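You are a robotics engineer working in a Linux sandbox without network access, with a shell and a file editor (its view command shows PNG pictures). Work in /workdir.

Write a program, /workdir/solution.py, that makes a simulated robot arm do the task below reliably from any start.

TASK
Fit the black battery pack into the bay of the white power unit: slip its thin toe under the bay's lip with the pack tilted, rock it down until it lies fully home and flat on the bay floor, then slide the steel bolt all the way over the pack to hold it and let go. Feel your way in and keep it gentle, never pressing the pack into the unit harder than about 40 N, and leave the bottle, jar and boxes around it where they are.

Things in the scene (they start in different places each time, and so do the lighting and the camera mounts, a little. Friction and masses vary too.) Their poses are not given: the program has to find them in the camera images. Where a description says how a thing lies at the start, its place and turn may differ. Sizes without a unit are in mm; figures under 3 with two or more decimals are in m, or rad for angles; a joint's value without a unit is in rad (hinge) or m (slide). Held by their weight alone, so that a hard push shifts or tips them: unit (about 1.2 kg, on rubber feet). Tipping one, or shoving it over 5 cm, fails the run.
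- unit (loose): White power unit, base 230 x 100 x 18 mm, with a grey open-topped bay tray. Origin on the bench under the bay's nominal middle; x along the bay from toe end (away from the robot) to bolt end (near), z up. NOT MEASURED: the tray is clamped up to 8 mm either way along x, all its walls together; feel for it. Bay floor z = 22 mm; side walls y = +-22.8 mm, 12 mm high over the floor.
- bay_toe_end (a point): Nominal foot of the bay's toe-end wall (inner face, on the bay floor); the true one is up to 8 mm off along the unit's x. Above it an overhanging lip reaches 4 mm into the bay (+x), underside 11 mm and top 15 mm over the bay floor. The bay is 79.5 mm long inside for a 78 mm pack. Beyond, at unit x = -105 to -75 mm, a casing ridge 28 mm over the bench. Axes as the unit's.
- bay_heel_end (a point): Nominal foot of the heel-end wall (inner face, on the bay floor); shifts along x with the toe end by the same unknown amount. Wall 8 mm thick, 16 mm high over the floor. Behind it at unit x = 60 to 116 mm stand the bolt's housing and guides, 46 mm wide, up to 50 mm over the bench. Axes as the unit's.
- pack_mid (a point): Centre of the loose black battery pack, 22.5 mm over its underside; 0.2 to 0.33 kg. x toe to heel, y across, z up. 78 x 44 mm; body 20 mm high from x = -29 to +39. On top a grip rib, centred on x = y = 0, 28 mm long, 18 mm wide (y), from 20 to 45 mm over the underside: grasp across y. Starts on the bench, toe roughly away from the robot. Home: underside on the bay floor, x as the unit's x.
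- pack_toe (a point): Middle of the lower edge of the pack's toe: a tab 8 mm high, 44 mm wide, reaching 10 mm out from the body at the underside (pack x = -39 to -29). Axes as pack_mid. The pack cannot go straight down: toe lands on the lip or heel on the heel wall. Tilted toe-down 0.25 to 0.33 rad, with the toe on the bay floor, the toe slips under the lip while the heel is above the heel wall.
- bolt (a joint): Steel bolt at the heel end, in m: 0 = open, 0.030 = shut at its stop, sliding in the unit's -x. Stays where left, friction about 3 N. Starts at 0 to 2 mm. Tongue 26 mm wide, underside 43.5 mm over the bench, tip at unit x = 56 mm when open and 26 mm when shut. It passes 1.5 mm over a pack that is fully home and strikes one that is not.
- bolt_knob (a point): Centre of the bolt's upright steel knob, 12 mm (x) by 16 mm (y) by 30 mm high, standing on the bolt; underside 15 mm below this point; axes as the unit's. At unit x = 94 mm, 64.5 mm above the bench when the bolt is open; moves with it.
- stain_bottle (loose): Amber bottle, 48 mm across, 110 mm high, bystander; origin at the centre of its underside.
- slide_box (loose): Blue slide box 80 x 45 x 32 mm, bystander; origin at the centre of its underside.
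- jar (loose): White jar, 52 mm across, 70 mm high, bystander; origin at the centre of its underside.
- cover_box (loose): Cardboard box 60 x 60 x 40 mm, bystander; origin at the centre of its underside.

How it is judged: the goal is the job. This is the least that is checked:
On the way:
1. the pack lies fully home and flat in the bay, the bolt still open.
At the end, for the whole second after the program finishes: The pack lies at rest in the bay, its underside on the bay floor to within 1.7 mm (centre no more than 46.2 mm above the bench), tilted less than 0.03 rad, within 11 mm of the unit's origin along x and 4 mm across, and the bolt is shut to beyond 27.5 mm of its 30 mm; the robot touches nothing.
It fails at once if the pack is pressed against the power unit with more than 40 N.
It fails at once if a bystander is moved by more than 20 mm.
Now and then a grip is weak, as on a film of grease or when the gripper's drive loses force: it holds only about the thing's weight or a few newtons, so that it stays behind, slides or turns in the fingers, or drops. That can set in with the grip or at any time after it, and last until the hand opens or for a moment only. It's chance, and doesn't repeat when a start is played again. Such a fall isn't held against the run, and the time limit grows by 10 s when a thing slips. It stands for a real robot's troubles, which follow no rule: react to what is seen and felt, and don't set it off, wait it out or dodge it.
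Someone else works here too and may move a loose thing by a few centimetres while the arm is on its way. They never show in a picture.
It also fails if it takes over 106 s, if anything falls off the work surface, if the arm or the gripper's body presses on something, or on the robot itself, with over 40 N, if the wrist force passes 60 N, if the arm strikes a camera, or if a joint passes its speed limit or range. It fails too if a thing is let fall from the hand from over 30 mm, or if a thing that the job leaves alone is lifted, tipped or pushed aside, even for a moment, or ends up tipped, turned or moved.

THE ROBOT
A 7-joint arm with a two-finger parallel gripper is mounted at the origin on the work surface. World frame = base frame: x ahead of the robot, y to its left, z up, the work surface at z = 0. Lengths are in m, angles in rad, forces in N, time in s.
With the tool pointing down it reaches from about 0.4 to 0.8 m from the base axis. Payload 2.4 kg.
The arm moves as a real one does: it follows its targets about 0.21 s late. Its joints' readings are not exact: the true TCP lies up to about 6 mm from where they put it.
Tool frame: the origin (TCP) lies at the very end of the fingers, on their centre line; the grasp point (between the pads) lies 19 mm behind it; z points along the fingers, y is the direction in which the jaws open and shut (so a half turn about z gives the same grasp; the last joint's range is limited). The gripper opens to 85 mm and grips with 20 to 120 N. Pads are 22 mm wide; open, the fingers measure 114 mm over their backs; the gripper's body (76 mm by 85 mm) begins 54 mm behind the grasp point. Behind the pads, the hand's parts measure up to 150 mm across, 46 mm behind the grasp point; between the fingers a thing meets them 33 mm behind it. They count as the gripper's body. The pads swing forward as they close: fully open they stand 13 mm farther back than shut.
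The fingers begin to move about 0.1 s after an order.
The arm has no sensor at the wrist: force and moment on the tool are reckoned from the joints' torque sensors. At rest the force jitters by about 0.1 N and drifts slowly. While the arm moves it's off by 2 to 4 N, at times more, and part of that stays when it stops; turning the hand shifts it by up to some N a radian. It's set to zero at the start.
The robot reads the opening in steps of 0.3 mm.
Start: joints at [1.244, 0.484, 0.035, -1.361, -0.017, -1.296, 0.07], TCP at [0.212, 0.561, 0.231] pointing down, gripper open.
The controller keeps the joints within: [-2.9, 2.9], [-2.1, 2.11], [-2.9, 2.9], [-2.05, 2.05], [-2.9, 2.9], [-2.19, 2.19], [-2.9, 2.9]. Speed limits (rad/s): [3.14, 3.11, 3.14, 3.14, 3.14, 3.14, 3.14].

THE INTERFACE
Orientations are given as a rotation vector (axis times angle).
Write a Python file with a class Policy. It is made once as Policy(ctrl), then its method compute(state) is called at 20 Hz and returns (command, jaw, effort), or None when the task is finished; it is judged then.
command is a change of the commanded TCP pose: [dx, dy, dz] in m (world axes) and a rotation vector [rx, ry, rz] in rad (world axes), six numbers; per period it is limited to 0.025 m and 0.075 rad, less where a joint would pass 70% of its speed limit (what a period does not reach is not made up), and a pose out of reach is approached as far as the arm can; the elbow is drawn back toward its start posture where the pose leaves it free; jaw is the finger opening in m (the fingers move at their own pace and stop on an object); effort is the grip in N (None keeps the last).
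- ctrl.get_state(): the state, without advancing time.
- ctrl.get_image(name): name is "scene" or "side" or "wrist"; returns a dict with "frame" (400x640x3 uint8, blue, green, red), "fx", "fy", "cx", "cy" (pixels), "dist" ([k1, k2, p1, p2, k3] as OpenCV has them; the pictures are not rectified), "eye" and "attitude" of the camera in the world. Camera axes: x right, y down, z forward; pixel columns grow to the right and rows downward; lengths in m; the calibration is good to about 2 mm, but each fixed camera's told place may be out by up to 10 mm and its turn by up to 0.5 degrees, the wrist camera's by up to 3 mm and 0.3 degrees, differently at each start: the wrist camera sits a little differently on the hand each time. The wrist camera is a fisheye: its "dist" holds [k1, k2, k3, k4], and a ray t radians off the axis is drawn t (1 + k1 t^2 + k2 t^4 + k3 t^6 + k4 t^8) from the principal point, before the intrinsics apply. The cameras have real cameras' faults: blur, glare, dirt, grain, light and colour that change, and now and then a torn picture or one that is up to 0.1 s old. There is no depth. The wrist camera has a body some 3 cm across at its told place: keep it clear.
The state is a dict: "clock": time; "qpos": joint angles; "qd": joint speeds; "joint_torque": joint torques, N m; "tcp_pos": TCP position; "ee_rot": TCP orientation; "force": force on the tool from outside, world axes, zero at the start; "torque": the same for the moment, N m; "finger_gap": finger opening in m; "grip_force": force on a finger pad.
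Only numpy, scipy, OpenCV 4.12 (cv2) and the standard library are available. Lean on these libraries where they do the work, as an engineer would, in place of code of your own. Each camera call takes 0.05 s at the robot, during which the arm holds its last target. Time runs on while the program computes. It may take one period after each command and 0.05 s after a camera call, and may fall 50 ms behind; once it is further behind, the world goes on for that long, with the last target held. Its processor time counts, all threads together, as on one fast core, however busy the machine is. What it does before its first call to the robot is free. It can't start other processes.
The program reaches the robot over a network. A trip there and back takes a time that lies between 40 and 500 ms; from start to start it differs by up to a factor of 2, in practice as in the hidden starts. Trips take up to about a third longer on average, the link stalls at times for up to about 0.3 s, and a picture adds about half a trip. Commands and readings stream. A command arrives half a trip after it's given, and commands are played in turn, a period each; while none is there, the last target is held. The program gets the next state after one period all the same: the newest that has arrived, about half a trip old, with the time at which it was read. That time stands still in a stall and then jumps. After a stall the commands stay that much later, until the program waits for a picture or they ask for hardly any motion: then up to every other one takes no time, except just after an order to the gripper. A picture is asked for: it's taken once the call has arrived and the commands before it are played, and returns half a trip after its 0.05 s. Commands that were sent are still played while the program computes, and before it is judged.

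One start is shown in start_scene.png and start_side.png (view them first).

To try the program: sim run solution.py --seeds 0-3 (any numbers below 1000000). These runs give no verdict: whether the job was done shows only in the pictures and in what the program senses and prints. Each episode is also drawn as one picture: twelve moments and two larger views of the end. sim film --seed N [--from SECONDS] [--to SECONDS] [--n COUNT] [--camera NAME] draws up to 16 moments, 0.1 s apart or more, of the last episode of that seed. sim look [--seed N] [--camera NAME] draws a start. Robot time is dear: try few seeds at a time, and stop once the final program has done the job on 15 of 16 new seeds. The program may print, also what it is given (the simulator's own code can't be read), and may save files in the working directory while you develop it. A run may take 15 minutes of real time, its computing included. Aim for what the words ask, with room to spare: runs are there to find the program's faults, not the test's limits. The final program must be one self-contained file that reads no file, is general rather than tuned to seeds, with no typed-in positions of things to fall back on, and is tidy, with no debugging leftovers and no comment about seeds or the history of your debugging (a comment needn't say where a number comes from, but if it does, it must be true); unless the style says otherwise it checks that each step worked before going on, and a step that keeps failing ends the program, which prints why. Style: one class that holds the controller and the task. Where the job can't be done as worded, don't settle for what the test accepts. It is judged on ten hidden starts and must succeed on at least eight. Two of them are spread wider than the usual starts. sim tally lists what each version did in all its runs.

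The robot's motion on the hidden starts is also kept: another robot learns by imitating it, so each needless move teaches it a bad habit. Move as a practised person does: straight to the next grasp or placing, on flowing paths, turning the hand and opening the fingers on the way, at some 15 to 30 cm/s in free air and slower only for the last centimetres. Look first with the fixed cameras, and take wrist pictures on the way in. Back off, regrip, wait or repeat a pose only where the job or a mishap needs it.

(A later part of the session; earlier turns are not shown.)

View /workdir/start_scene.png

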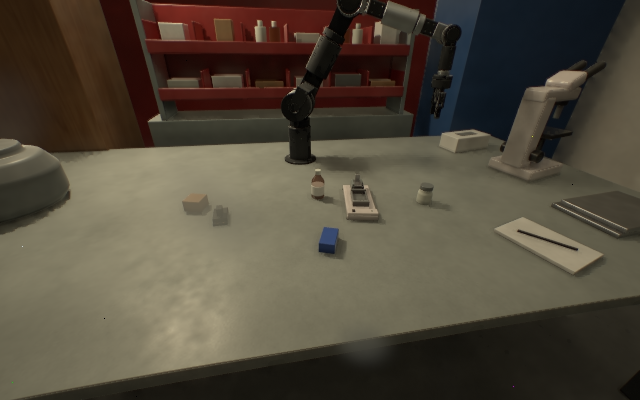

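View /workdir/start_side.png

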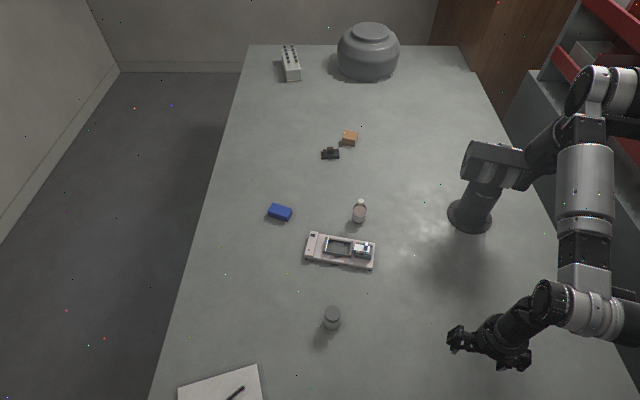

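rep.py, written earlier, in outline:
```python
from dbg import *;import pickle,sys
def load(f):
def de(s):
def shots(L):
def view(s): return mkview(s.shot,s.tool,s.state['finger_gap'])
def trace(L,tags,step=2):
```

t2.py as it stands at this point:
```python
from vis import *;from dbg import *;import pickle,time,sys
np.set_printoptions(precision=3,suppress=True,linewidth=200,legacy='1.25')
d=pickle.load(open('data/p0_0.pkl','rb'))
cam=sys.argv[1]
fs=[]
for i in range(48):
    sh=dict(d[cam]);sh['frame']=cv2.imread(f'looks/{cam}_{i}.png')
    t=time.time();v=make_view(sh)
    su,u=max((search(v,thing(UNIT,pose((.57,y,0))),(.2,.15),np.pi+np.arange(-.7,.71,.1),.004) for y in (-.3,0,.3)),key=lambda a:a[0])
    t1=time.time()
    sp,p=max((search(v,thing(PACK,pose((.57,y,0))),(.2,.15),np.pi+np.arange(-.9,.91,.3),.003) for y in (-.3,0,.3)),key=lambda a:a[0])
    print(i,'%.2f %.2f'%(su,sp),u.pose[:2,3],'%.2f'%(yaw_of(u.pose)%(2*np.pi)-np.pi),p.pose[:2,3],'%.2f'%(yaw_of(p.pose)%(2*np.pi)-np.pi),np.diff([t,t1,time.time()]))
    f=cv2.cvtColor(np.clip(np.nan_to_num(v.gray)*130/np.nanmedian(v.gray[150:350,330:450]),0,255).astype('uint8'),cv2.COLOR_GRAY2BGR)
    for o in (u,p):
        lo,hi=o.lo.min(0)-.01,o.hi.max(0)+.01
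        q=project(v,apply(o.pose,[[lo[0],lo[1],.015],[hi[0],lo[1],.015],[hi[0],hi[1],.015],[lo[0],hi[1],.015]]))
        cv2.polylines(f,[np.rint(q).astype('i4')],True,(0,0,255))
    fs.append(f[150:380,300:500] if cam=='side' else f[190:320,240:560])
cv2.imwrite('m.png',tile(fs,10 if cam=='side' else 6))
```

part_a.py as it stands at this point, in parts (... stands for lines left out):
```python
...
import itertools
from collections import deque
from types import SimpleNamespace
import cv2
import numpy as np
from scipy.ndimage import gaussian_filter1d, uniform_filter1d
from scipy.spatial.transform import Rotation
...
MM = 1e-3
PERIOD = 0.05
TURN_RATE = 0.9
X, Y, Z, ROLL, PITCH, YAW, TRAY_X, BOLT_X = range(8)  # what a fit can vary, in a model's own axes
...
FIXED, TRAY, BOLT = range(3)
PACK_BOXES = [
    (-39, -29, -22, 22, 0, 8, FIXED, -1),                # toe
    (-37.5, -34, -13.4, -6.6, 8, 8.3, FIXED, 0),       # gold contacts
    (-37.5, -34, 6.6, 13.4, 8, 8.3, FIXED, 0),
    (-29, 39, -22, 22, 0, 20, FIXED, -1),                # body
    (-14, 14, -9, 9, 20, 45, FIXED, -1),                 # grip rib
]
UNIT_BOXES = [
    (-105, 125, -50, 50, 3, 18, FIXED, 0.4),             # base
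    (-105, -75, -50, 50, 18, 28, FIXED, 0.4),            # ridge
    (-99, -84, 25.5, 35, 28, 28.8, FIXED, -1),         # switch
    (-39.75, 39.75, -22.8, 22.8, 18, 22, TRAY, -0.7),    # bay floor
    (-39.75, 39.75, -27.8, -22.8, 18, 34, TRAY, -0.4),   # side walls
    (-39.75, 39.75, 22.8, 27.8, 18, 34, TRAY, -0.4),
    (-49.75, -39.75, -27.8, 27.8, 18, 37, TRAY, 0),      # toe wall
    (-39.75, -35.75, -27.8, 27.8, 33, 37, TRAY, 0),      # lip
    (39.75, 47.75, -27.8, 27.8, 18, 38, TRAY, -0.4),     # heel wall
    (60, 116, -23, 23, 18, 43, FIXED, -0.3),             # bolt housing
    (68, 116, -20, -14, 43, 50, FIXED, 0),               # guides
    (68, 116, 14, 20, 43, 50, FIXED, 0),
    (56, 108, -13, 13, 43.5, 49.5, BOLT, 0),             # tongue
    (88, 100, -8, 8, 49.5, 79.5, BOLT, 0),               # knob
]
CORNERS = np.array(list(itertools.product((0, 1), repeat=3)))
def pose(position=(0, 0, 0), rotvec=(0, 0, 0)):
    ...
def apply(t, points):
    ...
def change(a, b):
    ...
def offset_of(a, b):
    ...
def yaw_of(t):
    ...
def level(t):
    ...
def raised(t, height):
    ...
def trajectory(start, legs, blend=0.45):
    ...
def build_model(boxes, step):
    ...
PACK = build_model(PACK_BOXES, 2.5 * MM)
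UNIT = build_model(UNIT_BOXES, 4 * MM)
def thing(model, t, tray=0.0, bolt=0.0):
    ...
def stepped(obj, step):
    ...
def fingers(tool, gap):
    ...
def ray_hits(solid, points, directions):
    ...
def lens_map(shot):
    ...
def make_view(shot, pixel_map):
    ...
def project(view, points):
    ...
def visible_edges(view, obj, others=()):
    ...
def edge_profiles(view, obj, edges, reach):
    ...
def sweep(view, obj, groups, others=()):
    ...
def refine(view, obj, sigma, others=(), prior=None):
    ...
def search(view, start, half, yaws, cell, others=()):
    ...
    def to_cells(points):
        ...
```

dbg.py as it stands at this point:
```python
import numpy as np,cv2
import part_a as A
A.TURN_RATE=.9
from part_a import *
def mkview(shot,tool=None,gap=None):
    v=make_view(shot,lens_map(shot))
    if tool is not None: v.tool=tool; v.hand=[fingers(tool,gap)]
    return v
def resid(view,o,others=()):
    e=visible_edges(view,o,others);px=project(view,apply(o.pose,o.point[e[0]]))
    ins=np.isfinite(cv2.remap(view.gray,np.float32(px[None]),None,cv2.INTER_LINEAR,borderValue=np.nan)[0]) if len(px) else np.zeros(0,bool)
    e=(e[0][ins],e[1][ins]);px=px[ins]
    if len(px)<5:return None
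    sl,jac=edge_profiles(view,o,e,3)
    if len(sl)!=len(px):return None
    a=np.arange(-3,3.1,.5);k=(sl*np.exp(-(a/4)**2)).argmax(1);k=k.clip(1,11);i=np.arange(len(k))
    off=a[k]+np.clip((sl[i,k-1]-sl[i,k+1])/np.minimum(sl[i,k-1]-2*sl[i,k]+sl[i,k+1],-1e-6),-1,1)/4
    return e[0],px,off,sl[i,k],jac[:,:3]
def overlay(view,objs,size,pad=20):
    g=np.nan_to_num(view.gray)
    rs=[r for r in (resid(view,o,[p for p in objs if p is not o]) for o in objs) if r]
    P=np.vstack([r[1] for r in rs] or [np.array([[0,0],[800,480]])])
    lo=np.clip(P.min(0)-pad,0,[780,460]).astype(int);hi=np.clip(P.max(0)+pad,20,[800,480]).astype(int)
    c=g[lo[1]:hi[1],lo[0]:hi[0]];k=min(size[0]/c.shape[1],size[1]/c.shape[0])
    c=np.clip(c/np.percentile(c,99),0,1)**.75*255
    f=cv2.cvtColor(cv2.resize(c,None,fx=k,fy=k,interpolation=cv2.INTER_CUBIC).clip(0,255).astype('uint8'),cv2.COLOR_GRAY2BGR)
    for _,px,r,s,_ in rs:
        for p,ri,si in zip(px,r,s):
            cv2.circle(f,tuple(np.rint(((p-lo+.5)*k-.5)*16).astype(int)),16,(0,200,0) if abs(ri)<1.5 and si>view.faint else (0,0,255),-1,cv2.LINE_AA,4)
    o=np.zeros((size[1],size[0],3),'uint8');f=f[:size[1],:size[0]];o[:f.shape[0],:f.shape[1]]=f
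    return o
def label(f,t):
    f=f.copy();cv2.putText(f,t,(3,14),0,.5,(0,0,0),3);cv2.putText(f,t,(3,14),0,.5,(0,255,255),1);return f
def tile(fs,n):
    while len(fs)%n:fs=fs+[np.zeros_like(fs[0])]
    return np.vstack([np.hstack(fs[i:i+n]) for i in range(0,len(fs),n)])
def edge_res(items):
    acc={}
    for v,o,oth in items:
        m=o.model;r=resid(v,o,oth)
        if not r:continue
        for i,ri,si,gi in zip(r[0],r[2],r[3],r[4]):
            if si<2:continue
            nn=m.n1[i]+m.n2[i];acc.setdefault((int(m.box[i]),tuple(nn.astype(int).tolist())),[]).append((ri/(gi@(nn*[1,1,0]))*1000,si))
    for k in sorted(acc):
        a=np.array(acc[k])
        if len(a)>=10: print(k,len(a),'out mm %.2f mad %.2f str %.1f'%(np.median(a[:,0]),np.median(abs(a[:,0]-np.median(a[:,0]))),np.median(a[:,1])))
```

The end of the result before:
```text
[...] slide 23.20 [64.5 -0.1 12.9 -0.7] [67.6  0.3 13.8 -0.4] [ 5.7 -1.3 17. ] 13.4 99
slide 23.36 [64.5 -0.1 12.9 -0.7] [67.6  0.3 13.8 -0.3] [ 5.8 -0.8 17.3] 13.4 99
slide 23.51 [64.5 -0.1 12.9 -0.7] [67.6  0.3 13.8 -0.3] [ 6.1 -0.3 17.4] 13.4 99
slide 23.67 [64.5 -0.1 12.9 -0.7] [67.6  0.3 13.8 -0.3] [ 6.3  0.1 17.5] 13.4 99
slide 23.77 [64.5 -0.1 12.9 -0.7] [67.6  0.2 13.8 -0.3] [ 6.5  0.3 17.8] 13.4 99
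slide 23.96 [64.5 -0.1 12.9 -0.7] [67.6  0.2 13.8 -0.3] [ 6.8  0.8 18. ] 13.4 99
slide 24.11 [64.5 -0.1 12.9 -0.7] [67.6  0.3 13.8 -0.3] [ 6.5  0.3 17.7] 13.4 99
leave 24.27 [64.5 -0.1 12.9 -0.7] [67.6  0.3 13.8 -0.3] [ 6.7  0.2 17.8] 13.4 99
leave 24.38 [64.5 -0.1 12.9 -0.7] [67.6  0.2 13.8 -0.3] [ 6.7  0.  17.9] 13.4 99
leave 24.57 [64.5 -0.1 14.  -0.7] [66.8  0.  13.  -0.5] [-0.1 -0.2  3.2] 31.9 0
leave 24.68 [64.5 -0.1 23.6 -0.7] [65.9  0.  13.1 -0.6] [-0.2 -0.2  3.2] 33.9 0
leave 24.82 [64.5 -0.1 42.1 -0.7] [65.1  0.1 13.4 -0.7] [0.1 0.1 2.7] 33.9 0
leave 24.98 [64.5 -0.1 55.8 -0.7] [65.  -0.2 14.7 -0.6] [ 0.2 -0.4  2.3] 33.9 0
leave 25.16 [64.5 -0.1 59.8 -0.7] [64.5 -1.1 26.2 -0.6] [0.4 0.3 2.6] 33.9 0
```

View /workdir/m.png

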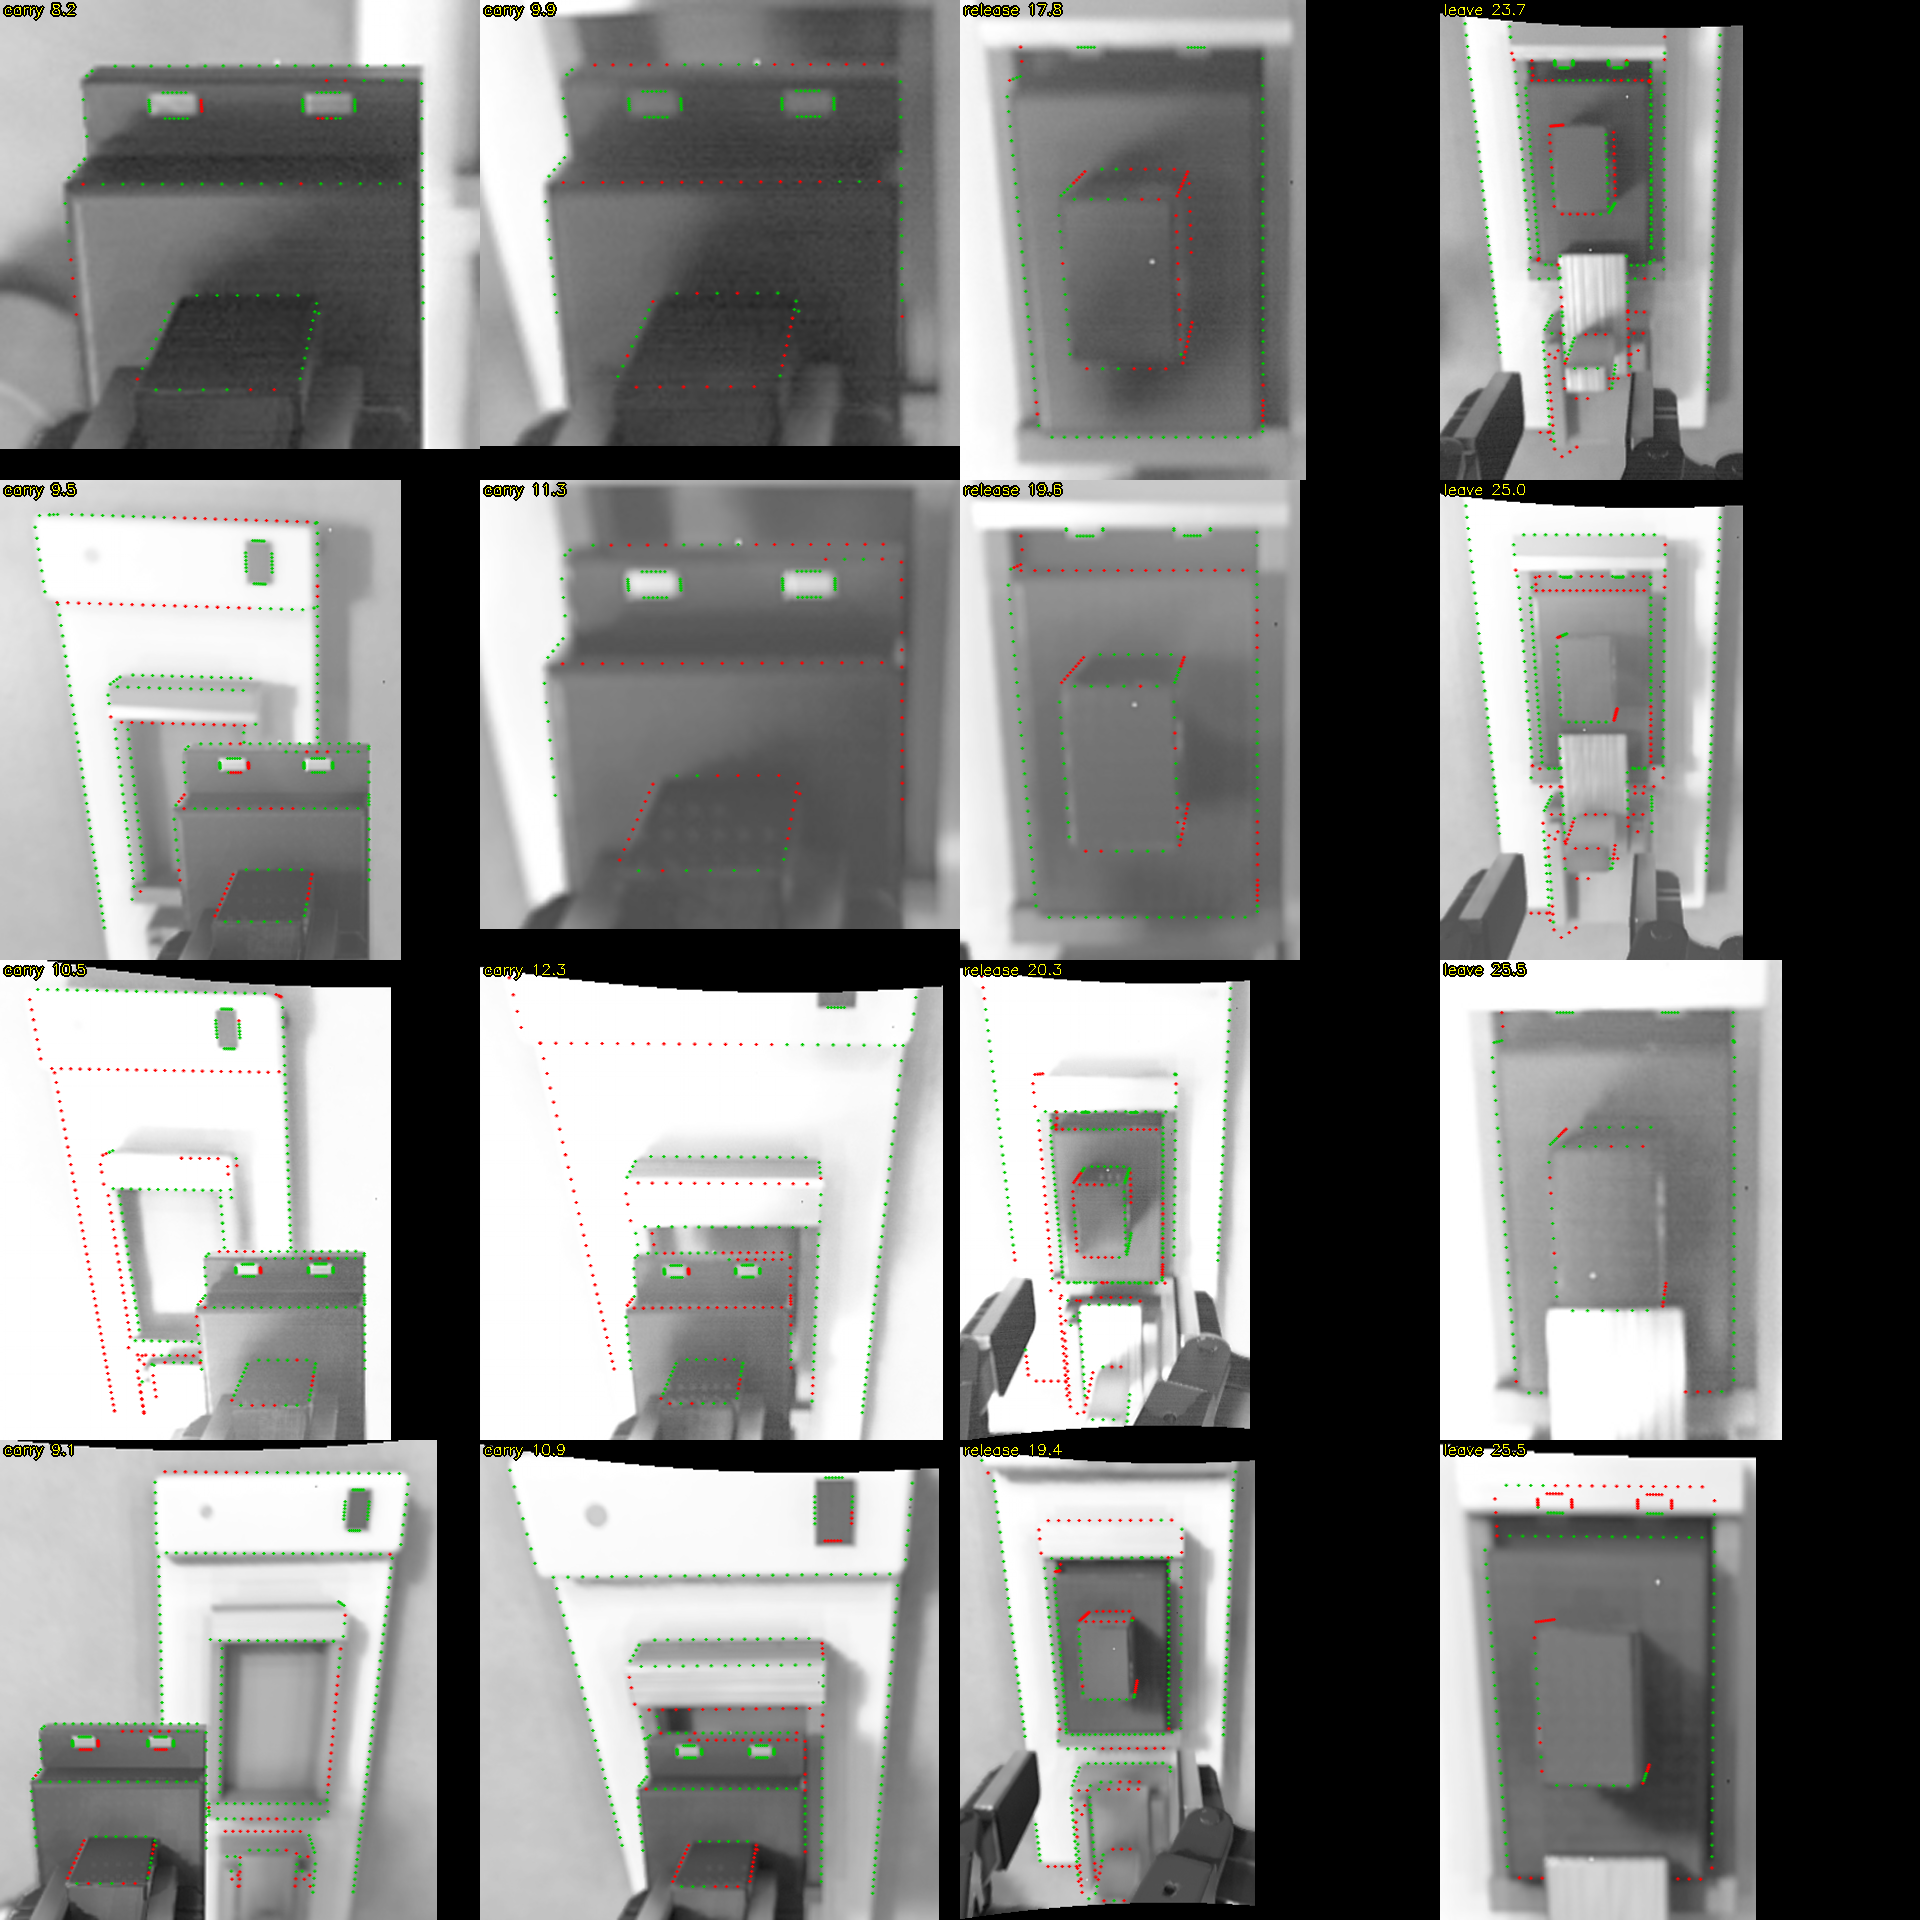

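```bash
cd /workdir; cat > t.py <<'E'
from rep import *;import glob
fs=[];it=[];it1=[]
for f in sorted(glob.glob('data/r_2199*')):
    S=[s for s in shots(load(f)) if s.tag=='carry']
    for s in S:
        v=view(s);u=s.objs['U'];p=s.objs['P']
        c=project(v,apply(u.pose,[-.05+u.tray,0,.03])).astype(int);lo=np.maximum(c-[100,110],0)
        g=np.nan_to_num(v.gray)[lo[1]:lo[1]+180,lo[0]:lo[0]+190];k=2.5
        im=cv2.cvtColor(cv2.resize((g/g.max())**1.3*255,None,fx=k,fy=k,interpolation=cv2.INTER_CUBIC).clip(0,255).astype('u1'),8)
        e=visible_edges(v,u,[p])
        for q in project(v,apply(u.pose,u.point[e[0]])): cv2.circle(im,tuple(np.rint(((q-lo+.5)*k-.5)*16).astype(int)),14,(0,0,255),-1,cv2.LINE_AA,4)
        fs.append(im);(it if s is S[1] else it1).append((v,u,[p]))
cv2.imwrite('m.png',tile(fs[0::2]+fs[1::2],4));edge_res(it1);print();edge_res(it)
E
python3 t.py
```

View /workdir/m.png

```text
(0, (-1, 0, -1)) 11 out mm -1.38 mad 0.00 str 2.1
(0, (0, -1, 1)) 57 out mm 0.11 mad 0.08 str 14.4
(0, (0, 1, -1)) 45 out mm -0.10 mad 0.28 str 3.1
(0, (0, 1, 1)) 43 out mm -0.07 mad 0.08 str 18.0
(1, (-1, 0, 1)) 47 out mm -0.20 mad 0.43 str 14.9
(1, (0, -1, 1)) 14 out mm 0.15 mad 0.10 str 10.0
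(1, (1, 0, 1)) 47 out mm -0.72 mad 0.35 str 9.9
(2, (-1, 0, 1)) 18 out mm -0.01 mad 0.18 str 22.8
(2, (0, -1, 1)) 18 out mm -0.20 mad 0.14 str 21.3
(2, (0, 1, 1)) 18 out mm 0.44 mad 0.31 str 19.3
(2, (1, 0, 1)) 18 out mm 0.04 mad 0.06 str 21.0
(4, (0, -1, 1)) 19 out mm -0.13 mad 0.04 str 9.9
(4, (0, 1, 1)) 54 out mm 0.11 mad 0.21 str 11.8
(6, (-1, 0, -1)) 13 out mm -0.34 mad 0.18 str 10.1
(6, (-1, 0, 1)) 18 out mm -0.49 mad 0.29 str 2.8
(7, (1, 0, 1)) 39 out mm 0.02 mad 0.20 str 15.8
(8, (-1, 0, 1)) 22 out mm 0.55 mad 0.11 str 7.3
(8, (1, 0, 1)) 18 out mm 0.95 mad 0.91 str 3.5
(9, (-1, 0, -1)) 11 out mm -1.51 mad 0.00 str 6.4

(0, (0, -1, 1)) 26 out mm 0.07 mad 0.04 str 13.9
(0, (0, 1, 1)) 70 out mm -0.02 mad 0.12 str 14.2
(1, (1, 0, 1)) 30 out mm -0.09 mad 0.09 str 13.1
(2, (1, 0, 1)) 12 out mm 0.52 mad 0.46 str 21.1
(5, (0, 1, 1)) 34 out mm 0.08 mad 0.19 str 8.9
(6, (-1, 0, -1)) 26 out mm -0.22 mad 0.10 str 10.1
(6, (-1, 0, 1)) 26 out mm 0.76 mad 0.43 str 6.7
(7, (1, 0, 1)) 26 out mm -0.70 mad 0.38 str 16.7
```

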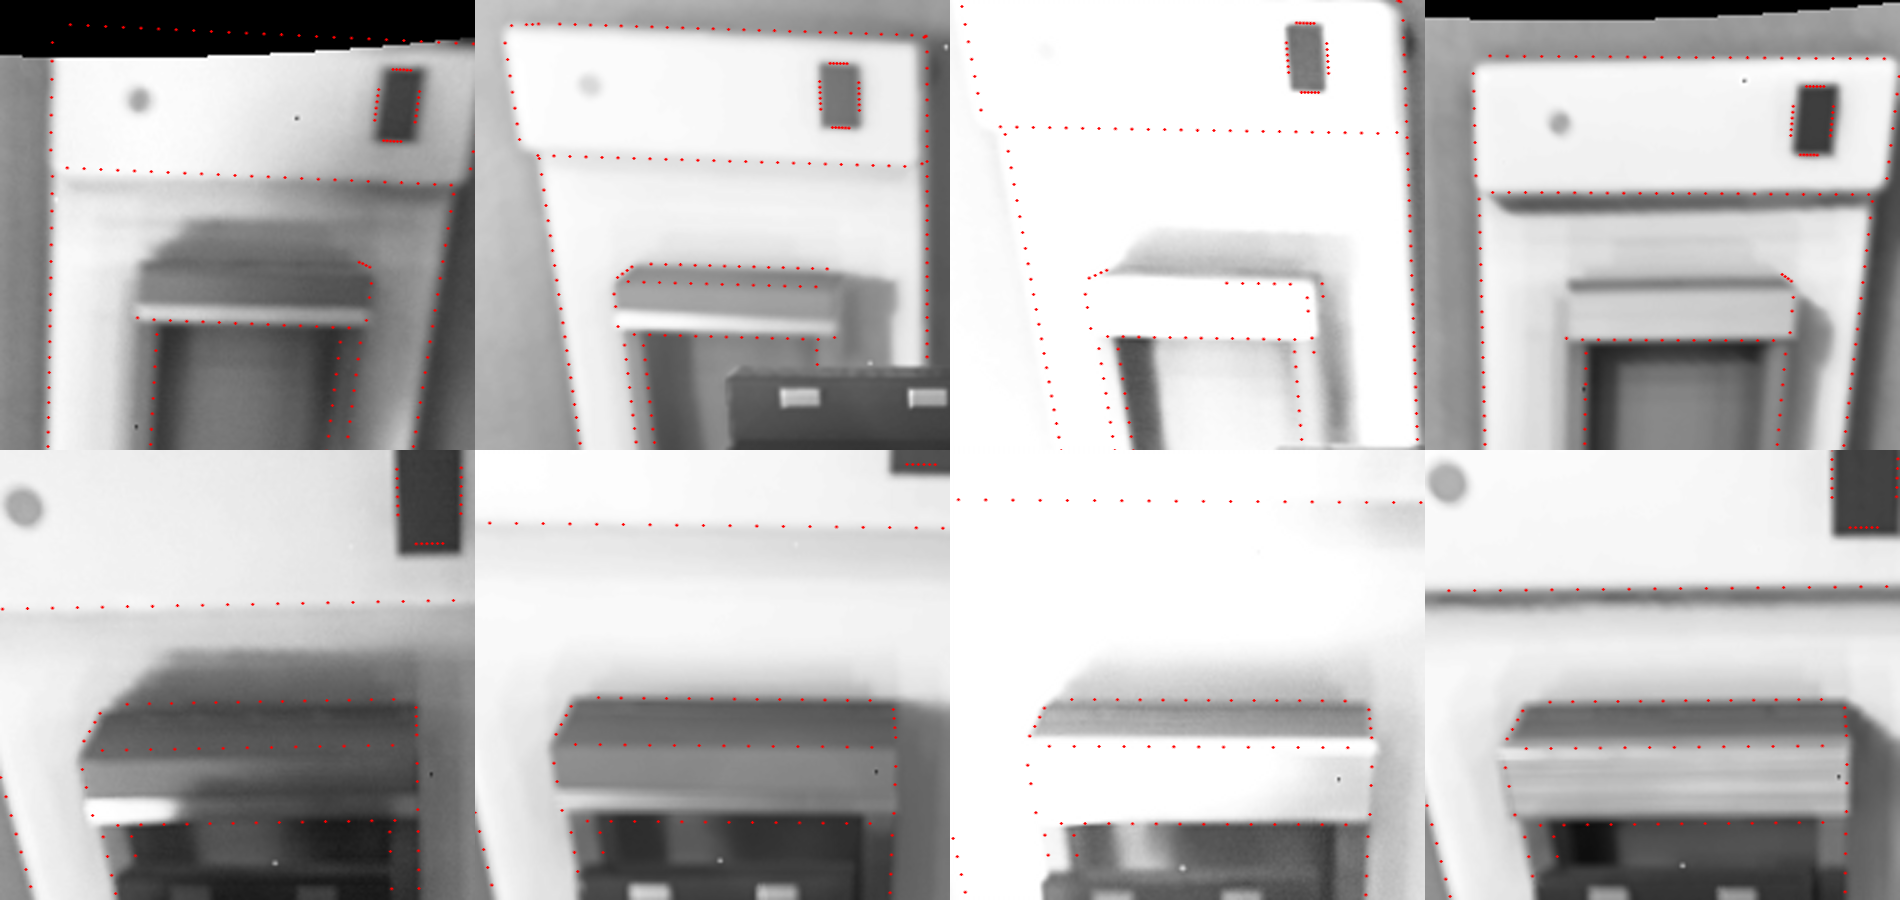

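```bash
cd /workdir; python3 - <<'E'
s=open('part_a.py').read()
s=s.replace("(-49.75, -39.75, -27.8, 27.8, 18, 37, TRAY, 0),      #","(-47.75, -39.75, -27.8, 27.8, 18, 33, TRAY, -0.4),   #").replace("(-39.75, -35.75, -27.8, 27.8, 33, 37","(-47.75, -35.75, -27.8, 27.8, 33, 37")
s=s.replace("(-105, -75, -50, 50, 18, 28, FIXED, 0.4),  ","(-105, -75.7, -50, 50, 18, 28, FIXED, 0.4),")
open('part_a.py','w').write(s)
E
cat > t.py <<'E'
from rep import *;import glob
its=[[],[],[],[]]
for f in sorted(glob.glob('data/r_2199*')):
    S=[s for s in shots(load(f)) if 'U' in s.objs and s.cam=='wrist' and s.tag]
    for k,s in enumerate(S):
        v=view(s);u=s.objs['U'];p=s.objs['P']
        u=thing(UNIT,level(u.pose),0,u.bolt)
        u=sweep(v,u,[{Y:4*MM,YAW:.05,Z:8*MM},{X:8*MM,TRAY_X:9*MM},{X:2*MM,Y:MM,Z:4*MM}],[p])
        u=refine(v,u,[0.02, 0.02, 0.006, 0.005, 0.005, 0.1, 0.004, 0.002],[p]);its[k].append((v,u,[p]))
        print(k,'%.2f'%u.support,u.pose[:3,3]*1000,'%.1f %.1f'%(u.tray*1000,u.bolt*1000),apply(u.pose,[u.tray,0,.022])*1000,'%.3f'%yaw_of(u.pose))
for it in its:edge_res(it);print()
E
sed -i 's/e=visible_edges(view,o,others);px=.*/e=visible_edges(view,o,others);px=project(view,apply(o.pose,o.point[e[0]]))/; s/ins=np.isfinite(cv2.remap(view.gray,/ins=np.isfinite(cv2.remap(cv2.blur(view.gray*0+1 if 0 else view.gray,(1,1))+0*cv2.filter2D(view.gray,-1,np.ones((7,7),"f4")),/' dbg.py; python3 t.py
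```

```text
0 0.72 [543.  -79.9  -2.3] -6.4 2.1 [549.2 -78.4  19.7] -2.890
1 0.86 [541.6 -79.2  -2.4] -7.0 1.4 [548.3 -77.3  19.6] -2.871
2 0.69 [542.3 -79.5  -2.4] 6.2 0.8 [536.3 -81.2  19.5] -2.870
3 0.72 [540.1 -80.2  -2.1] 2.0 30.4 [538.  -80.9  19.9] -2.868
0 0.77 [520.5 176.8  -3.4] 2.5 0.0 [518.  177.3  18.6] 2.912
1 0.90 [520.8 176.3  -2.5] 3.3 0.0 [517.6 177.   19.5] 2.899
2 0.75 [521.7 176.7  -3.5] 3.3 0.3 [518.5 177.4  18.5] 2.901
3 0.76 [520.6 176.8  -2.5] 1.5 31.1 [519.1 177.2  19.5] 2.901
0 0.51 [574.  126.9  -5.2] 10.1 -3.6 [564.3 129.7  16.8] 2.865
1 0.61 [573.2 124.6  -0.6] 7.9 -2.5 [565.6 126.8  21.4] 2.859
2 0.51 [578.1 123.8  -0.2] -5.7 -1.8 [583.5 122.2  21.8] 2.856
3 0.61 [573.  125.4   0.7] 7.8 30.5 [565.6 127.7  22.7] 2.856
0 0.74 [ 536.2 -104.    -2.5] -5.8 -0.1 [ 541.9 -103.9   19.6] -3.099
1 0.87 [ 537.1 -103.5   -2.1] -5.1 -0.2 [ 542.1 -103.3   19.9] -3.091
2 0.71 [ 536.  -103.4   -1.9] -6.5 1.2 [ 542.5 -103.2   20.1] -3.086
3 0.73 [ 535.3 -103.4   -1.5] -8.1 31.3 [ 543.3 -103.    20.6] -3.088
(0, (-1, 0, -1)) 10 out mm -1.37 mad 0.00 str 2.1
(0, (0, -1, 1)) 80 out mm 0.08 mad 0.08 str 14.4
(0, (0, 1, -1)) 43 out mm -0.08 mad 0.26 str 3.3
(0, (0, 1, 1)) 88 out mm -0.14 mad 0.10 str 12.9
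(1, (-1, 0, 1)) 47 out mm -0.06 mad 0.36 str 14.6
(1, (0, -1, 1)) 16 out mm 0.06 mad 0.05 str 12.0
(1, (0, 1, 1)) 12 out mm -0.36 mad 0.08 str 11.6
(1, (1, 0, 1)) 71 out mm 0.05 mad 0.49 str 5.5
(2, (-1, 0, 1)) 24 out mm 0.15 mad 0.25 str 19.5
(2, (0, -1, 1)) 24 out mm -0.33 mad 0.34 str 19.1
(2, (0, 1, 1)) 24 out mm 0.31 mad 0.30 str 16.4
(2, (1, 0, 1)) 24 out mm -0.14 mad 0.13 str 19.2
(4, (0, -1, 1)) 19 out mm -0.12 mad 0.04 str 9.9
(4, (0, 1, 1)) 72 out mm 0.15 mad 0.15 str 10.7
(5, (0, -1, 1)) 17 out mm -0.16 mad 0.22 str 3.4
(5, (0, 1, 1)) 11 out mm 0.78 mad 0.09 str 3.5
(7, (1, 0, 1)) 52 out mm 0.07 mad 0.08 str 15.0
(8, (-1, 0, 1)) 35 out mm 0.38 mad 0.20 str 13.1
(8, (1, 0, 1)) 20 out mm 0.68 mad 0.65 str 3.7
(9, (-1, 0, -1)) 20 out mm -1.08 mad 0.41 str 6.0
(9, (-1, 1, 0)) 10 out mm -0.70 mad 0.13 str 4.9
(9, (0, 1, 1)) 11 out mm -0.52 mad 0.60 str 4.9
(12, (0, 1, 1)) 12 out mm -0.86 mad 0.35 str 5.0

(0, (0, -1, 1)) 85 out mm -0.02 mad 0.05 str 14.5
(0, (0, 1, 1)) 137 out mm -0.04 mad 0.12 str 12.9
(1, (0, -1, 1)) 16 out mm -0.10 mad 0.02 str 11.8
(1, (0, 1, 1)) 17 out mm -0.05 mad 0.08 str 15.0
(1, (1, 0, 1)) 78 out mm -0.17 mad 0.20 str 3.5
(2, (-1, 0, 1)) 12 out mm 0.56 mad 0.36 str 16.3
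(2, (0, -1, 1)) 15 out mm -0.09 mad 0.11 str 20.8
(2, (0, 1, 1)) 16 out mm 0.45 mad 0.19 str 14.3
(2, (1, 0, 1)) 24 out mm 0.10 mad 0.10 str 21.2
(4, (0, -1, 1)) 13 out mm 0.05 mad 0.04 str 12.6
(5, (0, -1, 1)) 28 out mm 0.04 mad 0.31 str 5.2
(5, (0, 1, 1)) 64 out mm 0.17 mad 0.10 str 8.3
(6, (-1, -1, 0)) 12 out mm 0.07 mad 0.12 str 12.5
(6, (-1, 0, -1)) 52 out mm 0.22 mad 0.17 str 9.5
(6, (-1, 1, 0)) 10 out mm 0.27 mad 0.12 str 4.8
(7, (1, 0, 1)) 51 out mm 0.19 mad 0.12 str 13.0

(0, (0, -1, 1)) 130 out mm 0.02 mad 0.09 str 14.7
(0, (0, 1, 1)) 124 out mm -0.05 mad 0.11 str 14.3
(0, (1, 0, 1)) 15 out mm -0.17 mad 0.21 str 10.4
(4, (0, -1, 1)) 67 out mm 0.11 mad 0.09 str 12.4
(5, (0, -1, 1)) 14 out mm -0.11 mad 0.08 str 4.3
(5, (0, 1, 1)) 64 out mm 0.18 mad 0.08 str 7.4
(7, (-1, 0, 1)) 13 out mm 0.28 mad 0.09 str 6.2
(7, (1, 0, -1)) 10 out mm -0.07 mad 0.11 str 2.5
(7, (1, 0, 1)) 26 out mm 0.09 mad 0.05 str 19.1
(8, (1, 0, 1)) 14 out mm 1.16 mad 0.26 str 5.0
(9, (-1, -1, 0)) 13 out mm -0.64 mad 0.21 str 11.1
(9, (-1, 0, -1)) 11 out mm 0.01 mad 0.08 str 7.5
(9, (0, -1, 1)) 30 out mm -0.32 mad 0.07 str 9.3
(12, (-1, 0, 1)) 17 out mm -0.09 mad 0.07 str 11.6
(12, (0, -1, 1)) 48 out mm 0.04 mad 0.16 str 9.0
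(13, (-1, -1, 0)) 17 out mm -0.43 mad 0.34 str 4.6
(13, (-1, 0, 1)) 10 out mm 0.30 mad 0.18 str 6.2
(13, (1, 1, 0)) 13 out mm -0.23 mad 0.13 str 7.8

(0, (0, -1, 1)) 134 out mm 0.06 mad 0.11 str 15.4
(0, (0, 1, 1)) 160 out mm -0.03 mad 0.11 str 16.7
(4, (0, -1, 1)) 72 out mm -0.04 mad 0.22 str 12.7
(5, (0, -1, 1)) 17 out mm -0.36 mad 0.08 str 4.2
(5, (0, 1, 1)) 68 out mm 0.12 mad 0.11 str 7.9
(7, (-1, 0, 1)) 26 out mm -0.06 mad 0.10 str 9.4
(7, (1, 0, -1)) 22 out mm -0.09 mad 0.12 str 22.2
(8, (-1, 0, 1)) 14 out mm -0.30 mad 0.47 str 7.5
(8, (1, 0, 1)) 12 out mm 0.40 mad 0.37 str 6.7
(9, (-1, -1, 0)) 18 out mm -0.13 mad 0.16 str 15.4
(9, (-1, 1, 0)) 11 out mm -0.93 mad 0.06 str 6.2
(9, (0, -1, 1)) 33 out mm -0.23 mad 0.10 str 10.2
(10, (0, -1, 1)) 11 out mm 0.89 mad 0.25 str 2.4
(12, (0, -1, 1)) 44 out mm 0.06 mad 0.14 str 15.1
(12, (0, 1, -1)) 36 out mm -0.11 mad 0.26 str 4.0
(13, (-1, -1, 0)) 23 out mm -0.44 mad 0.29 str 4.0
(13, (-1, 0, -1)) 10 out mm -0.11 mad 0.34 str 5.8
(13, (1, 1, 0)) 20 out mm -0.48 mad 0.22 str 8.7
```

```bash
cd /workdir; cat > t2.py <<'E'
from dbg import *;import pickle,time,sys
np.set_printoptions(precision=2,suppress=True,linewidth=200,legacy='1.25')
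d=pickle.load(open('data/p0_0.pkl','rb'))
tiles=[pose((x,y,0),(0,0,np.pi)) for x in (.46,.66) for y in (-.3,-.1,.1,.3)]
for i in range(48):
    V={}
    for cam in ('side','scene'):
        sh=dict(d[cam]);sh['frame']=cv2.imread(f'looks/{cam}_{i}.png');V[cam]=mkview(sh)
    out=[]
    for M,yaws,cell in ((UNIT,np.linspace(-.6,.6,13),.004),(PACK,np.linspace(-.9,.9,7),.003)):
        c=sorted((search(V['side'],thing(M,t),(.1,.1),yaws,cell) for t in tiles),key=lambda o:-o.score)
        b=c[0];o=[k for k in c if np.linalg.norm(k.pose[:2,3]-b.pose[:2,3])>.09][0]
        c=sorted((search(V['scene'],thing(M,t),(.1,.1),yaws,cell) for t in tiles),key=lambda o:-o.score)
        b2=c[0];o2=[k for k in c if np.linalg.norm(k.pose[:2,3]-b2.pose[:2,3])>.12][0]
        out.append('side %.2f/%.2f scene %.2f/%.2f d %3.0f'%(b.score,o.score,b2.score,o2.score,1000*np.linalg.norm(b.pose[:2,3]-b2.pose[:2,3])))
    print(i,' | '.join(out))
E
OMP_NUM_THREADS=1 python3 t2.py; for f in data/r_2199*; do python3 rep.py t $f floor,wall,rock,seat 2 | awk 'NR>14' | cut -c1-100 | awk 'NR%2==0' | head -22; echo; done | head -70
```

```text
0 side 0.71/0.36 scene 0.73/0.40 d  20 | side 0.93/0.70 scene 1.02/0.66 d  21
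1 side 0.53/0.36 scene 0.67/0.38 d   0 | side 0.99/0.55 scene 1.07/0.65 d   3
2 side 0.59/0.38 scene 0.80/0.40 d  38 | side 0.94/0.58 scene 1.00/0.74 d  12
3 side 0.52/0.39 scene 0.74/0.41 d  46 | side 0.90/0.48 scene 0.99/0.67 d  39
4 side 0.61/0.38 scene 0.57/0.34 d  52 | side 0.89/0.60 scene 0.82/0.80 d 453
5 side 0.37/0.33 scene 0.76/0.28 d  34 | side 0.96/0.37 scene 0.90/0.80 d   9
6 side 0.61/0.44 scene 0.64/0.27 d  56 | side 0.88/0.64 scene 0.67/0.66 d  47
7 side 0.57/0.41 scene 0.73/0.38 d  46 | side 0.79/0.54 scene 1.09/0.72 d  53
8 side 0.54/0.34 scene 0.40/0.40 d  24 | side 0.89/0.54 scene 1.03/0.56 d  20
9 side 0.44/0.33 scene 0.68/0.41 d  26 | side 0.78/0.35 scene 0.95/0.69 d  17
10 side 0.52/0.33 scene 0.72/0.39 d  48 | side 0.80/0.56 scene 1.08/0.58 d  57
11 side 0.56/0.36 scene 0.81/0.42 d  37 | side 0.98/0.47 scene 1.07/0.78 d  54
12 side 0.51/0.36 scene 0.52/0.23 d  46 | side 0.94/0.57 scene 0.62/0.62 d 482
13 side 0.51/0.37 scene 0.54/0.37 d   6 | side 0.99/0.44 scene 0.95/0.76 d  12
14 side 0.54/0.38 scene 0.77/0.41 d  57 | side 1.00/0.49 scene 1.09/0.54 d  30
15 side 0.57/0.41 scene 0.70/0.41 d  12 | side 1.01/0.55 scene 1.15/0.65 d  23
16 side 0.55/0.30 scene 0.69/0.35 d  49 | side 0.77/0.56 scene 0.78/0.69 d  15
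17 side 0.64/0.37 scene 0.64/0.42 d   4 | side 0.90/0.63 scene 0.90/0.77 d   0
18 side 0.44/0.33 scene 0.63/0.39 d  32 | side 0.81/0.48 scene 0.98/0.72 d  13
19 side 0.41/0.25 scene 0.58/0.39 d  28 | side 0.59/0.49 scene 1.09/0.89 d  21
20 side 0.63/0.41 scene 0.72/0.42 d  39 | side 1.04/0.51 scene 1.21/0.72 d  36
21 side 0.49/0.38 scene 0.72/0.30 d  41 | side 0.98/0.65 scene 0.81/0.55 d  40
22 side 0.58/0.39 scene 0.69/0.44 d  16 | side 0.85/0.56 scene 1.09/0.55 d  21
23 side 0.58/0.40 scene 0.68/0.39 d  34 | side 0.89/0.52 scene 0.98/0.71 d  41
24 side 0.56/0.38 scene 0.64/0.35 d  31 | side 0.92/0.41 scene 0.93/0.61 d  18
25 side 0.62/0.43 scene 0.57/0.26 d  46 | side 0.88/0.53 scene 0.67/0.60 d  22
26 side 0.49/0.37 scene 0.49/0.41 d  25 | side 0.99/0.58 scene 1.10/0.65 d  29
27 side 0.54/0.36 scene 0.55/0.29 d  37 | side 0.83/0.50 scene 0.85/0.50 d  37
28 side 0.67/0.36 scene 0.67/0.33 d   9 | side 0.80/0.73 scene 0.93/0.57 d  33
29 side 0.64/0.34 scene 0.38/0.32 d  18 | side 0.82/0.54 scene 0.83/0.51 d  35
30 side 0.67/0.31 scene 0.54/0.42 d  36 | side 0.81/0.53 scene 0.98/0.58 d  36
31 side 0.36/0.34 scene 0.58/0.33 d  14 | side 0.77/0.38 scene 0.91/0.63 d  24
32 side 0.66/0.43 scene 0.79/0.44 d  56 | side 0.92/0.55 scene 1.14/0.71 d  54
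33 side 0.62/0.29 scene 0.70/0.34 d  57 | side 0.74/0.47 scene 0.93/0.80 d  28
34 side 0.59/0.41 scene 0.75/0.44 d  57 | side 0.89/0.47 scene 1.14/0.51 d  55
35 side 0.48/0.34 scene 0.52/0.40 d  28 | side 0.95/0.46 scene 0.96/0.71 d  30
36 side 0.64/0.41 scene 0.50/0.36 d  34 | side 0.96/0.56 scene 1.03/0.61 d  17
37 side 0.49/0.30 scene 0.72/0.33 d   8 | side 1.09/0.50 scene 1.09/0.89 d  25
38 side 0.54/0.39 scene 0.63/0.39 d  47 | side 1.01/0.47 scene 0.99/0.37 d  46
39 side 0.55/0.38 scene 0.70/0.37 d  22 | side 0.69/0.51 scene 0.99/0.65 d  17
40 side 0.59/0.40 scene 0.66/0.36 d  30 | side 0.99/0.52 scene 0.90/0.86 d   9
41 side 0.68/0.43 scene 0.61/0.44 d   6 | side 1.00/0.52 scene 1.23/0.53 d  17
42 side 0.54/0.36 scene 0.76/0.38 d  28 | side 0.85/0.59 scene 1.04/0.62 d  28
43 side 0.57/0.37 scene 0.46/0.38 d  22 | side 1.02/0.53 scene 1.06/0.58 d  12
44 side 0.57/0.39 scene 0.40/0.34 d  44 | side 1.02/0.56 scene 0.86/0.52 d   9
45 side 0.58/0.25 scene 0.47/0.40 d  13 | side 0.67/0.53 scene 1.00/0.72 d  11
46 side 0.50/0.43 scene 0.60/0.37 d  37 | side 0.84/0.51 scene 0.85/0.65 d  42
47 side 0.54/0.39 scene 0.61/0.42 d  20 | side 0.99/0.52 scene 1.06/0.64 d  32
floor 11.48 [ 9.   0.   1.4 31. ] [ 8.9  0.   5.5 30.9] [-0.3  0.9 -0.4] 15.7 98
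floor 11.68 [ 9.   0.   0.2 31. ] [ 8.9  0.   3.5 30.9] [-0.   0.8 -1.1] 15.7 98
floor 11.88 [ 9.  0. -1. 31.] [ 8.8  0.   2.2 30.9] [ 0.4  1.  -1.2] 15.7 98
floor 12.08 [ 9.   0.  -2.2 31. ] [ 8.9  0.   0.9 30.9] [ 0.2  1.2 -0.6] 15.7 98
wall 12.28 [ 9.   0.  -2.8 31. ] [ 9.   0.   0.1 30.9] [0.8 0.2 3.8] 15.7 98
wall 12.48 [ 8.4  0.  -0.1 31. ] [ 9.1  0.1 -0.2 31. ] [ 2.3 -1.1 12.2] 15.7 99
wall 12.67 [ 8.   0.   1.9 31. ] [ 9.1  0.2 -0.3 31. ] [ 3.5 -2.2 16.2] 15.7 100
wall 12.88 [ 7.  -0.   1.9 31. ] [ 9.   0.1 -0.1 31.1] [ 1.  -0.3  9. ] 15.7 99
wall 13.07 [ 5.  -0.   1.9 31. ] [ 8.8 -0.1  0.3 31.1] [0.4 0.7 1. ] 15.7 98
wall 13.28 [ 3.7 -0.   1.9 31. ] [ 7.1 -0.3  1.6 31. ] [ 0.  -0.1 -0.2] 15.7 98
wall 13.47 [ 2.7  0.   1.9 31. ] [ 4.8  0.   3.2 30.8] [-0.3 -0.1  0.3] 15.7 98
wall 13.66 [ 1.7  0.   1.9 31. ] [ 3.6  0.   3.1 30.8] [-0.2 -0.  -0.4] 15.7 98
wall 13.84 [ 0.7  0.   1.9 31. ] [ 2.7  0.   2.7 30.9] [-0.3 -0.5 -1.2] 15.7 98
wall 14.07 [-0.2  0.   1.9 31. ] [ 1.9 -0.   2.6 31. ] [ 0.9 -0.8 -1.1] 15.7 98
wall 14.28 [-0.6  0.   1.9 31. ] [ 1.7  0.   2.6 31.2] [ 3.7 -1.1 -0.2] 15.7 98
rock 14.47 [-0.2  0.   1.9 29.9] [ 1.   0.1  2.5 31.2] [ 5.1 -0.8 -0.7] 15.7 98
rock 14.68 [ 0.9 -0.   1.7 26.1] [-0.   0.1  2.5 31. ] [ 5.1 -1.3  0.2] 15.7 98
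rock 14.88 [ 0.8  0.   1.5 20.2] [-1.3  0.3  1.7 29.3] [ 3.2  0.1 -0.9] 15.7 98
rock 15.07 [ 0.7  0.   1.4 14. ] [-1.4 -0.7  2.  25.7] [ 0.8  1.1 -1.1] 15.7 98
rock 15.27 [ 0.7 -0.   1.2  8.1] [-1.7 -0.7  2.4 20.2] [ 0.5 -0.1 -1.8] 15.7 98
rock 15.47 [ 0.5 -0.   0.6  2.6] [-1.6 -0.7  2.5 13.9] [ 0.8  1.3 -0.6] 15.7 98
rock 15.68 [0.4 0.  0.4 0. ] [-2.2 -0.8  2.6  7.7] [ 0.2  0.  -1.2] 15.7 98

floor 12.88 [ 9.  0.  1. 31.] [ 9.  -0.2  5.5 30.9] [ 1.1 -0.4  1.4] 15.9 98
floor 13.09 [ 9.   0.  -0.2 31. ] [ 8.9 -0.1  3.4 30.9] [ 0.5 -0.4  1.1] 15.9 98
floor 13.28 [ 9.   0.  -1.4 31. ] [ 8.9 -0.1  2.1 30.9] [ 1.  -0.5  1.5] 15.9 98
floor 13.47 [ 9.   0.  -2.6 31. ] [ 8.9 -0.1  1.  30.9] [1.2 0.1 1.3] 15.9 98
wall 13.69 [ 8.9  0.  -2.4 31. ] [ 8.9 -0.1  0.3 30.9] [2.2 0.  7.9] 15.9 98
wall 13.89 [ 8.3  0.   0.5 31. ] [ 9.1 -0.1 -0.  31. ] [ 3.3  0.4 15.7] 15.9 99
wall 14.08 [ 8.   0.   2.1 31. ] [ 9.1 -0.1 -0.1 31. ] [ 4.1  0.6 17.3] 15.9 100
wall 14.26 [ 7.   0.   2.1 31. ] [ 9.1 -0.  -0.  31. ] [ 1.7 -0.8 14.5] 15.9 100
wall 14.48 [ 5.   0.   2.1 31. ] [ 8.9  0.   0.5 31.1] [ 0.5 -1.4  2.6] 15.9 98
wall 14.68 [ 3.7  0.   2.1 31. ] [ 7.4  0.4  1.7 31. ] [ 0.3 -1.   0.8] 15.9 98
wall 14.88 [ 2.7  0.   2.1 31. ] [ 4.9 -0.1  3.4 30.8] [ 0.8 -0.7  0.9] 15.9 98
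wall 15.07 [ 1.7  0.   2.1 31. ] [ 3.8 -0.1  3.2 30.8] [ 1.5 -1.6  0.9] 15.9 98
wall 15.28 [ 0.7  0.   2.1 31. ] [ 2.8 -0.   2.9 30.9] [ 1.4 -0.9  0.7] 15.9 98
wall 15.45 [-0.2  0.   2.1 31. ] [ 2.  -0.   2.8 30.9] [ 1.  -1.2  1.6] 15.9 98
wall 15.68 [-0.6  0.   2.1 31. ] [ 1.  -0.   2.8 30.9] [ 1.1 -1.5  1.7] 15.9 98
wall 15.89 [-0.6  0.   2.1 31. ] [ 0.4 -0.   2.7 31. ] [ 2.9 -1.6  1.9] 15.9 98
rock 16.04 [-0.5  0.   2.1 30.2] [ 0.3 -0.   2.7 31.1] [ 4.4 -1.3  2.8] 15.9 98
rock 16.28 [-0.1 -0.   1.9 25.7] [ 0.2 -0.   2.7 31.1] [ 5.6 -1.1  3. ] 15.9 98
rock 16.47 [-0.4  0.   1.7 19.4] [-0.1 -0.3  2.1 30.6] [ 5.8 -0.4  3.1] 15.9 98
rock 16.67 [-0.5  0.   1.6 13.1] [-0.5 -0.6  1.5 27. ] [ 4.5 -1.3 -0.3] 15.9 98
rock 16.79 [-0.5  0.   1.3  7.3] [-0.7 -0.5  1.6 23.5] [ 3.6 -0.1 -0.4] 15.9 98
rock 17.08 [-0.8 -0.   0.8  1.9] [-1.4 -0.5  2.2 15.2] [ 1.6 -0.9  0.6] 15.9 98

floor 13.85 [ 9.   0.   0.9 31. ] [ 8.9 -0.   5.5 30.9] [-0.4  0.2  0.5] 15.9 98
floor 14.01 [ 9.   0.  -0.3 31. ] [ 8.9 -0.   3.8 30.9] [ 0.2 -0.1  0.3] 15.9 98
floor 14.22 [ 9.   0.  -1.5 31. ] [ 8.9 -0.1  2.4 30.9] [ 0.5 -0.1  0.5] 15.9 98
wall 14.45 [ 9.   0.  -2.2 31. ] [ 8.9 -0.1  1.4 30.9] [0.8 0.7 4.7] 15.9 98
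wall 14.64 [ 8.4  0.   0.5 31. ] [ 9.  -0.1  1.1 30.9] [ 2.4  1.5 12.1] 15.9 99
wall 14.87 [ 8.   0.   2.5 31. ] [ 9.1 -0.1  0.9 31. ] [ 3.9  1.7 17.6] 15.9 100
wall 15.06 [ 7.   0.   2.5 31. ] [ 9.1 -0.1  0.9 31. ] [ 3.2  1.2 17.3] 15.9 100
wall 15.23 [ 5.   0.   2.5 31. ] [ 9.  -0.   1.1 31.1] [1.2 0.7 9.9] 15.9 99
wall 15.44 [ 3.7  0.   2.5 31. ] [ 8.5  0.   1.5 31.1] [0.7 1.  1.3] 15.9 98
wall 15.66 [ 2.7  0.   2.5 31. ] [ 5.7  0.1  3.1 30.8] [-1.4  0.2 -0.7] 15.9 98
wall 15.82 [ 1.7  0.   2.5 31. ] [ 4.5  0.   3.1 30.9] [-0.6  0.  -0.7] 15.9 98
wall 16.07 [ 0.7  0.   2.5 31. ] [ 3.1 -0.   3.1 30.9] [-0.2 -0.4 -0.4] 15.9 98
wall 16.25 [-0.2  0.   2.5 31. ] [ 2.2 -0.   3.2 30.9] [-0.1 -0.1  0.1] 15.9 98
wall 16.40 [-0.6  0.   2.5 31. ] [ 1.4 -0.1  3.2 30.9] [ 0.6  0.3 -0.1] 15.9 98
wall 16.66 [-0.6  0.   2.5 31. ] [ 0.9 -0.1  3.1 31.1] [ 2.5 -0.2  0.5] 15.9 98
rock 16.87 [-0.4  0.   2.5 30.3] [ 0.8 -0.1  3.1 31.2] [5.  0.1 1.3] 15.9 98
rock 17.07 [ 0.2  0.   2.3 26.3] [ 0.8 -0.1  3.1 31.2] [5.5 0.4 1.6] 15.9 98
rock 17.27 [ 0.   0.   2.1 20.1] [ 0.7 -0.2  2.4 30.8] [5.8 1.2 1.2] 15.9 98
rock 17.43 [-0.1  0.   2.  13.8] [ 0.6 -0.5  1.7 28.6] [4.4 1.6 1.6] 15.9 98
rock 17.66 [-0.1  0.   1.7  7.9] [ 0.  -0.6  1.4 22.5] [ 3.4  1.4 -0.6] 15.9 98
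rock 17.86 [-0.3  0.   1.2  2.4] [-0.5 -0.7  1.5 16.2] [ 1.4 -0.4 -0. ] 15.9 98
rock 18.05 [-0.4  0.   1.  -0. ] [-1.  -0.8  1.6 10.3] [-0.8 -0.3  2.2] 15.9 98

floor 12.41 [ 9.  -0.   1.6 31. ] [ 8.8 -0.3  7.4 30.9] [0.2 0.9 0.6] 15.9 98
```

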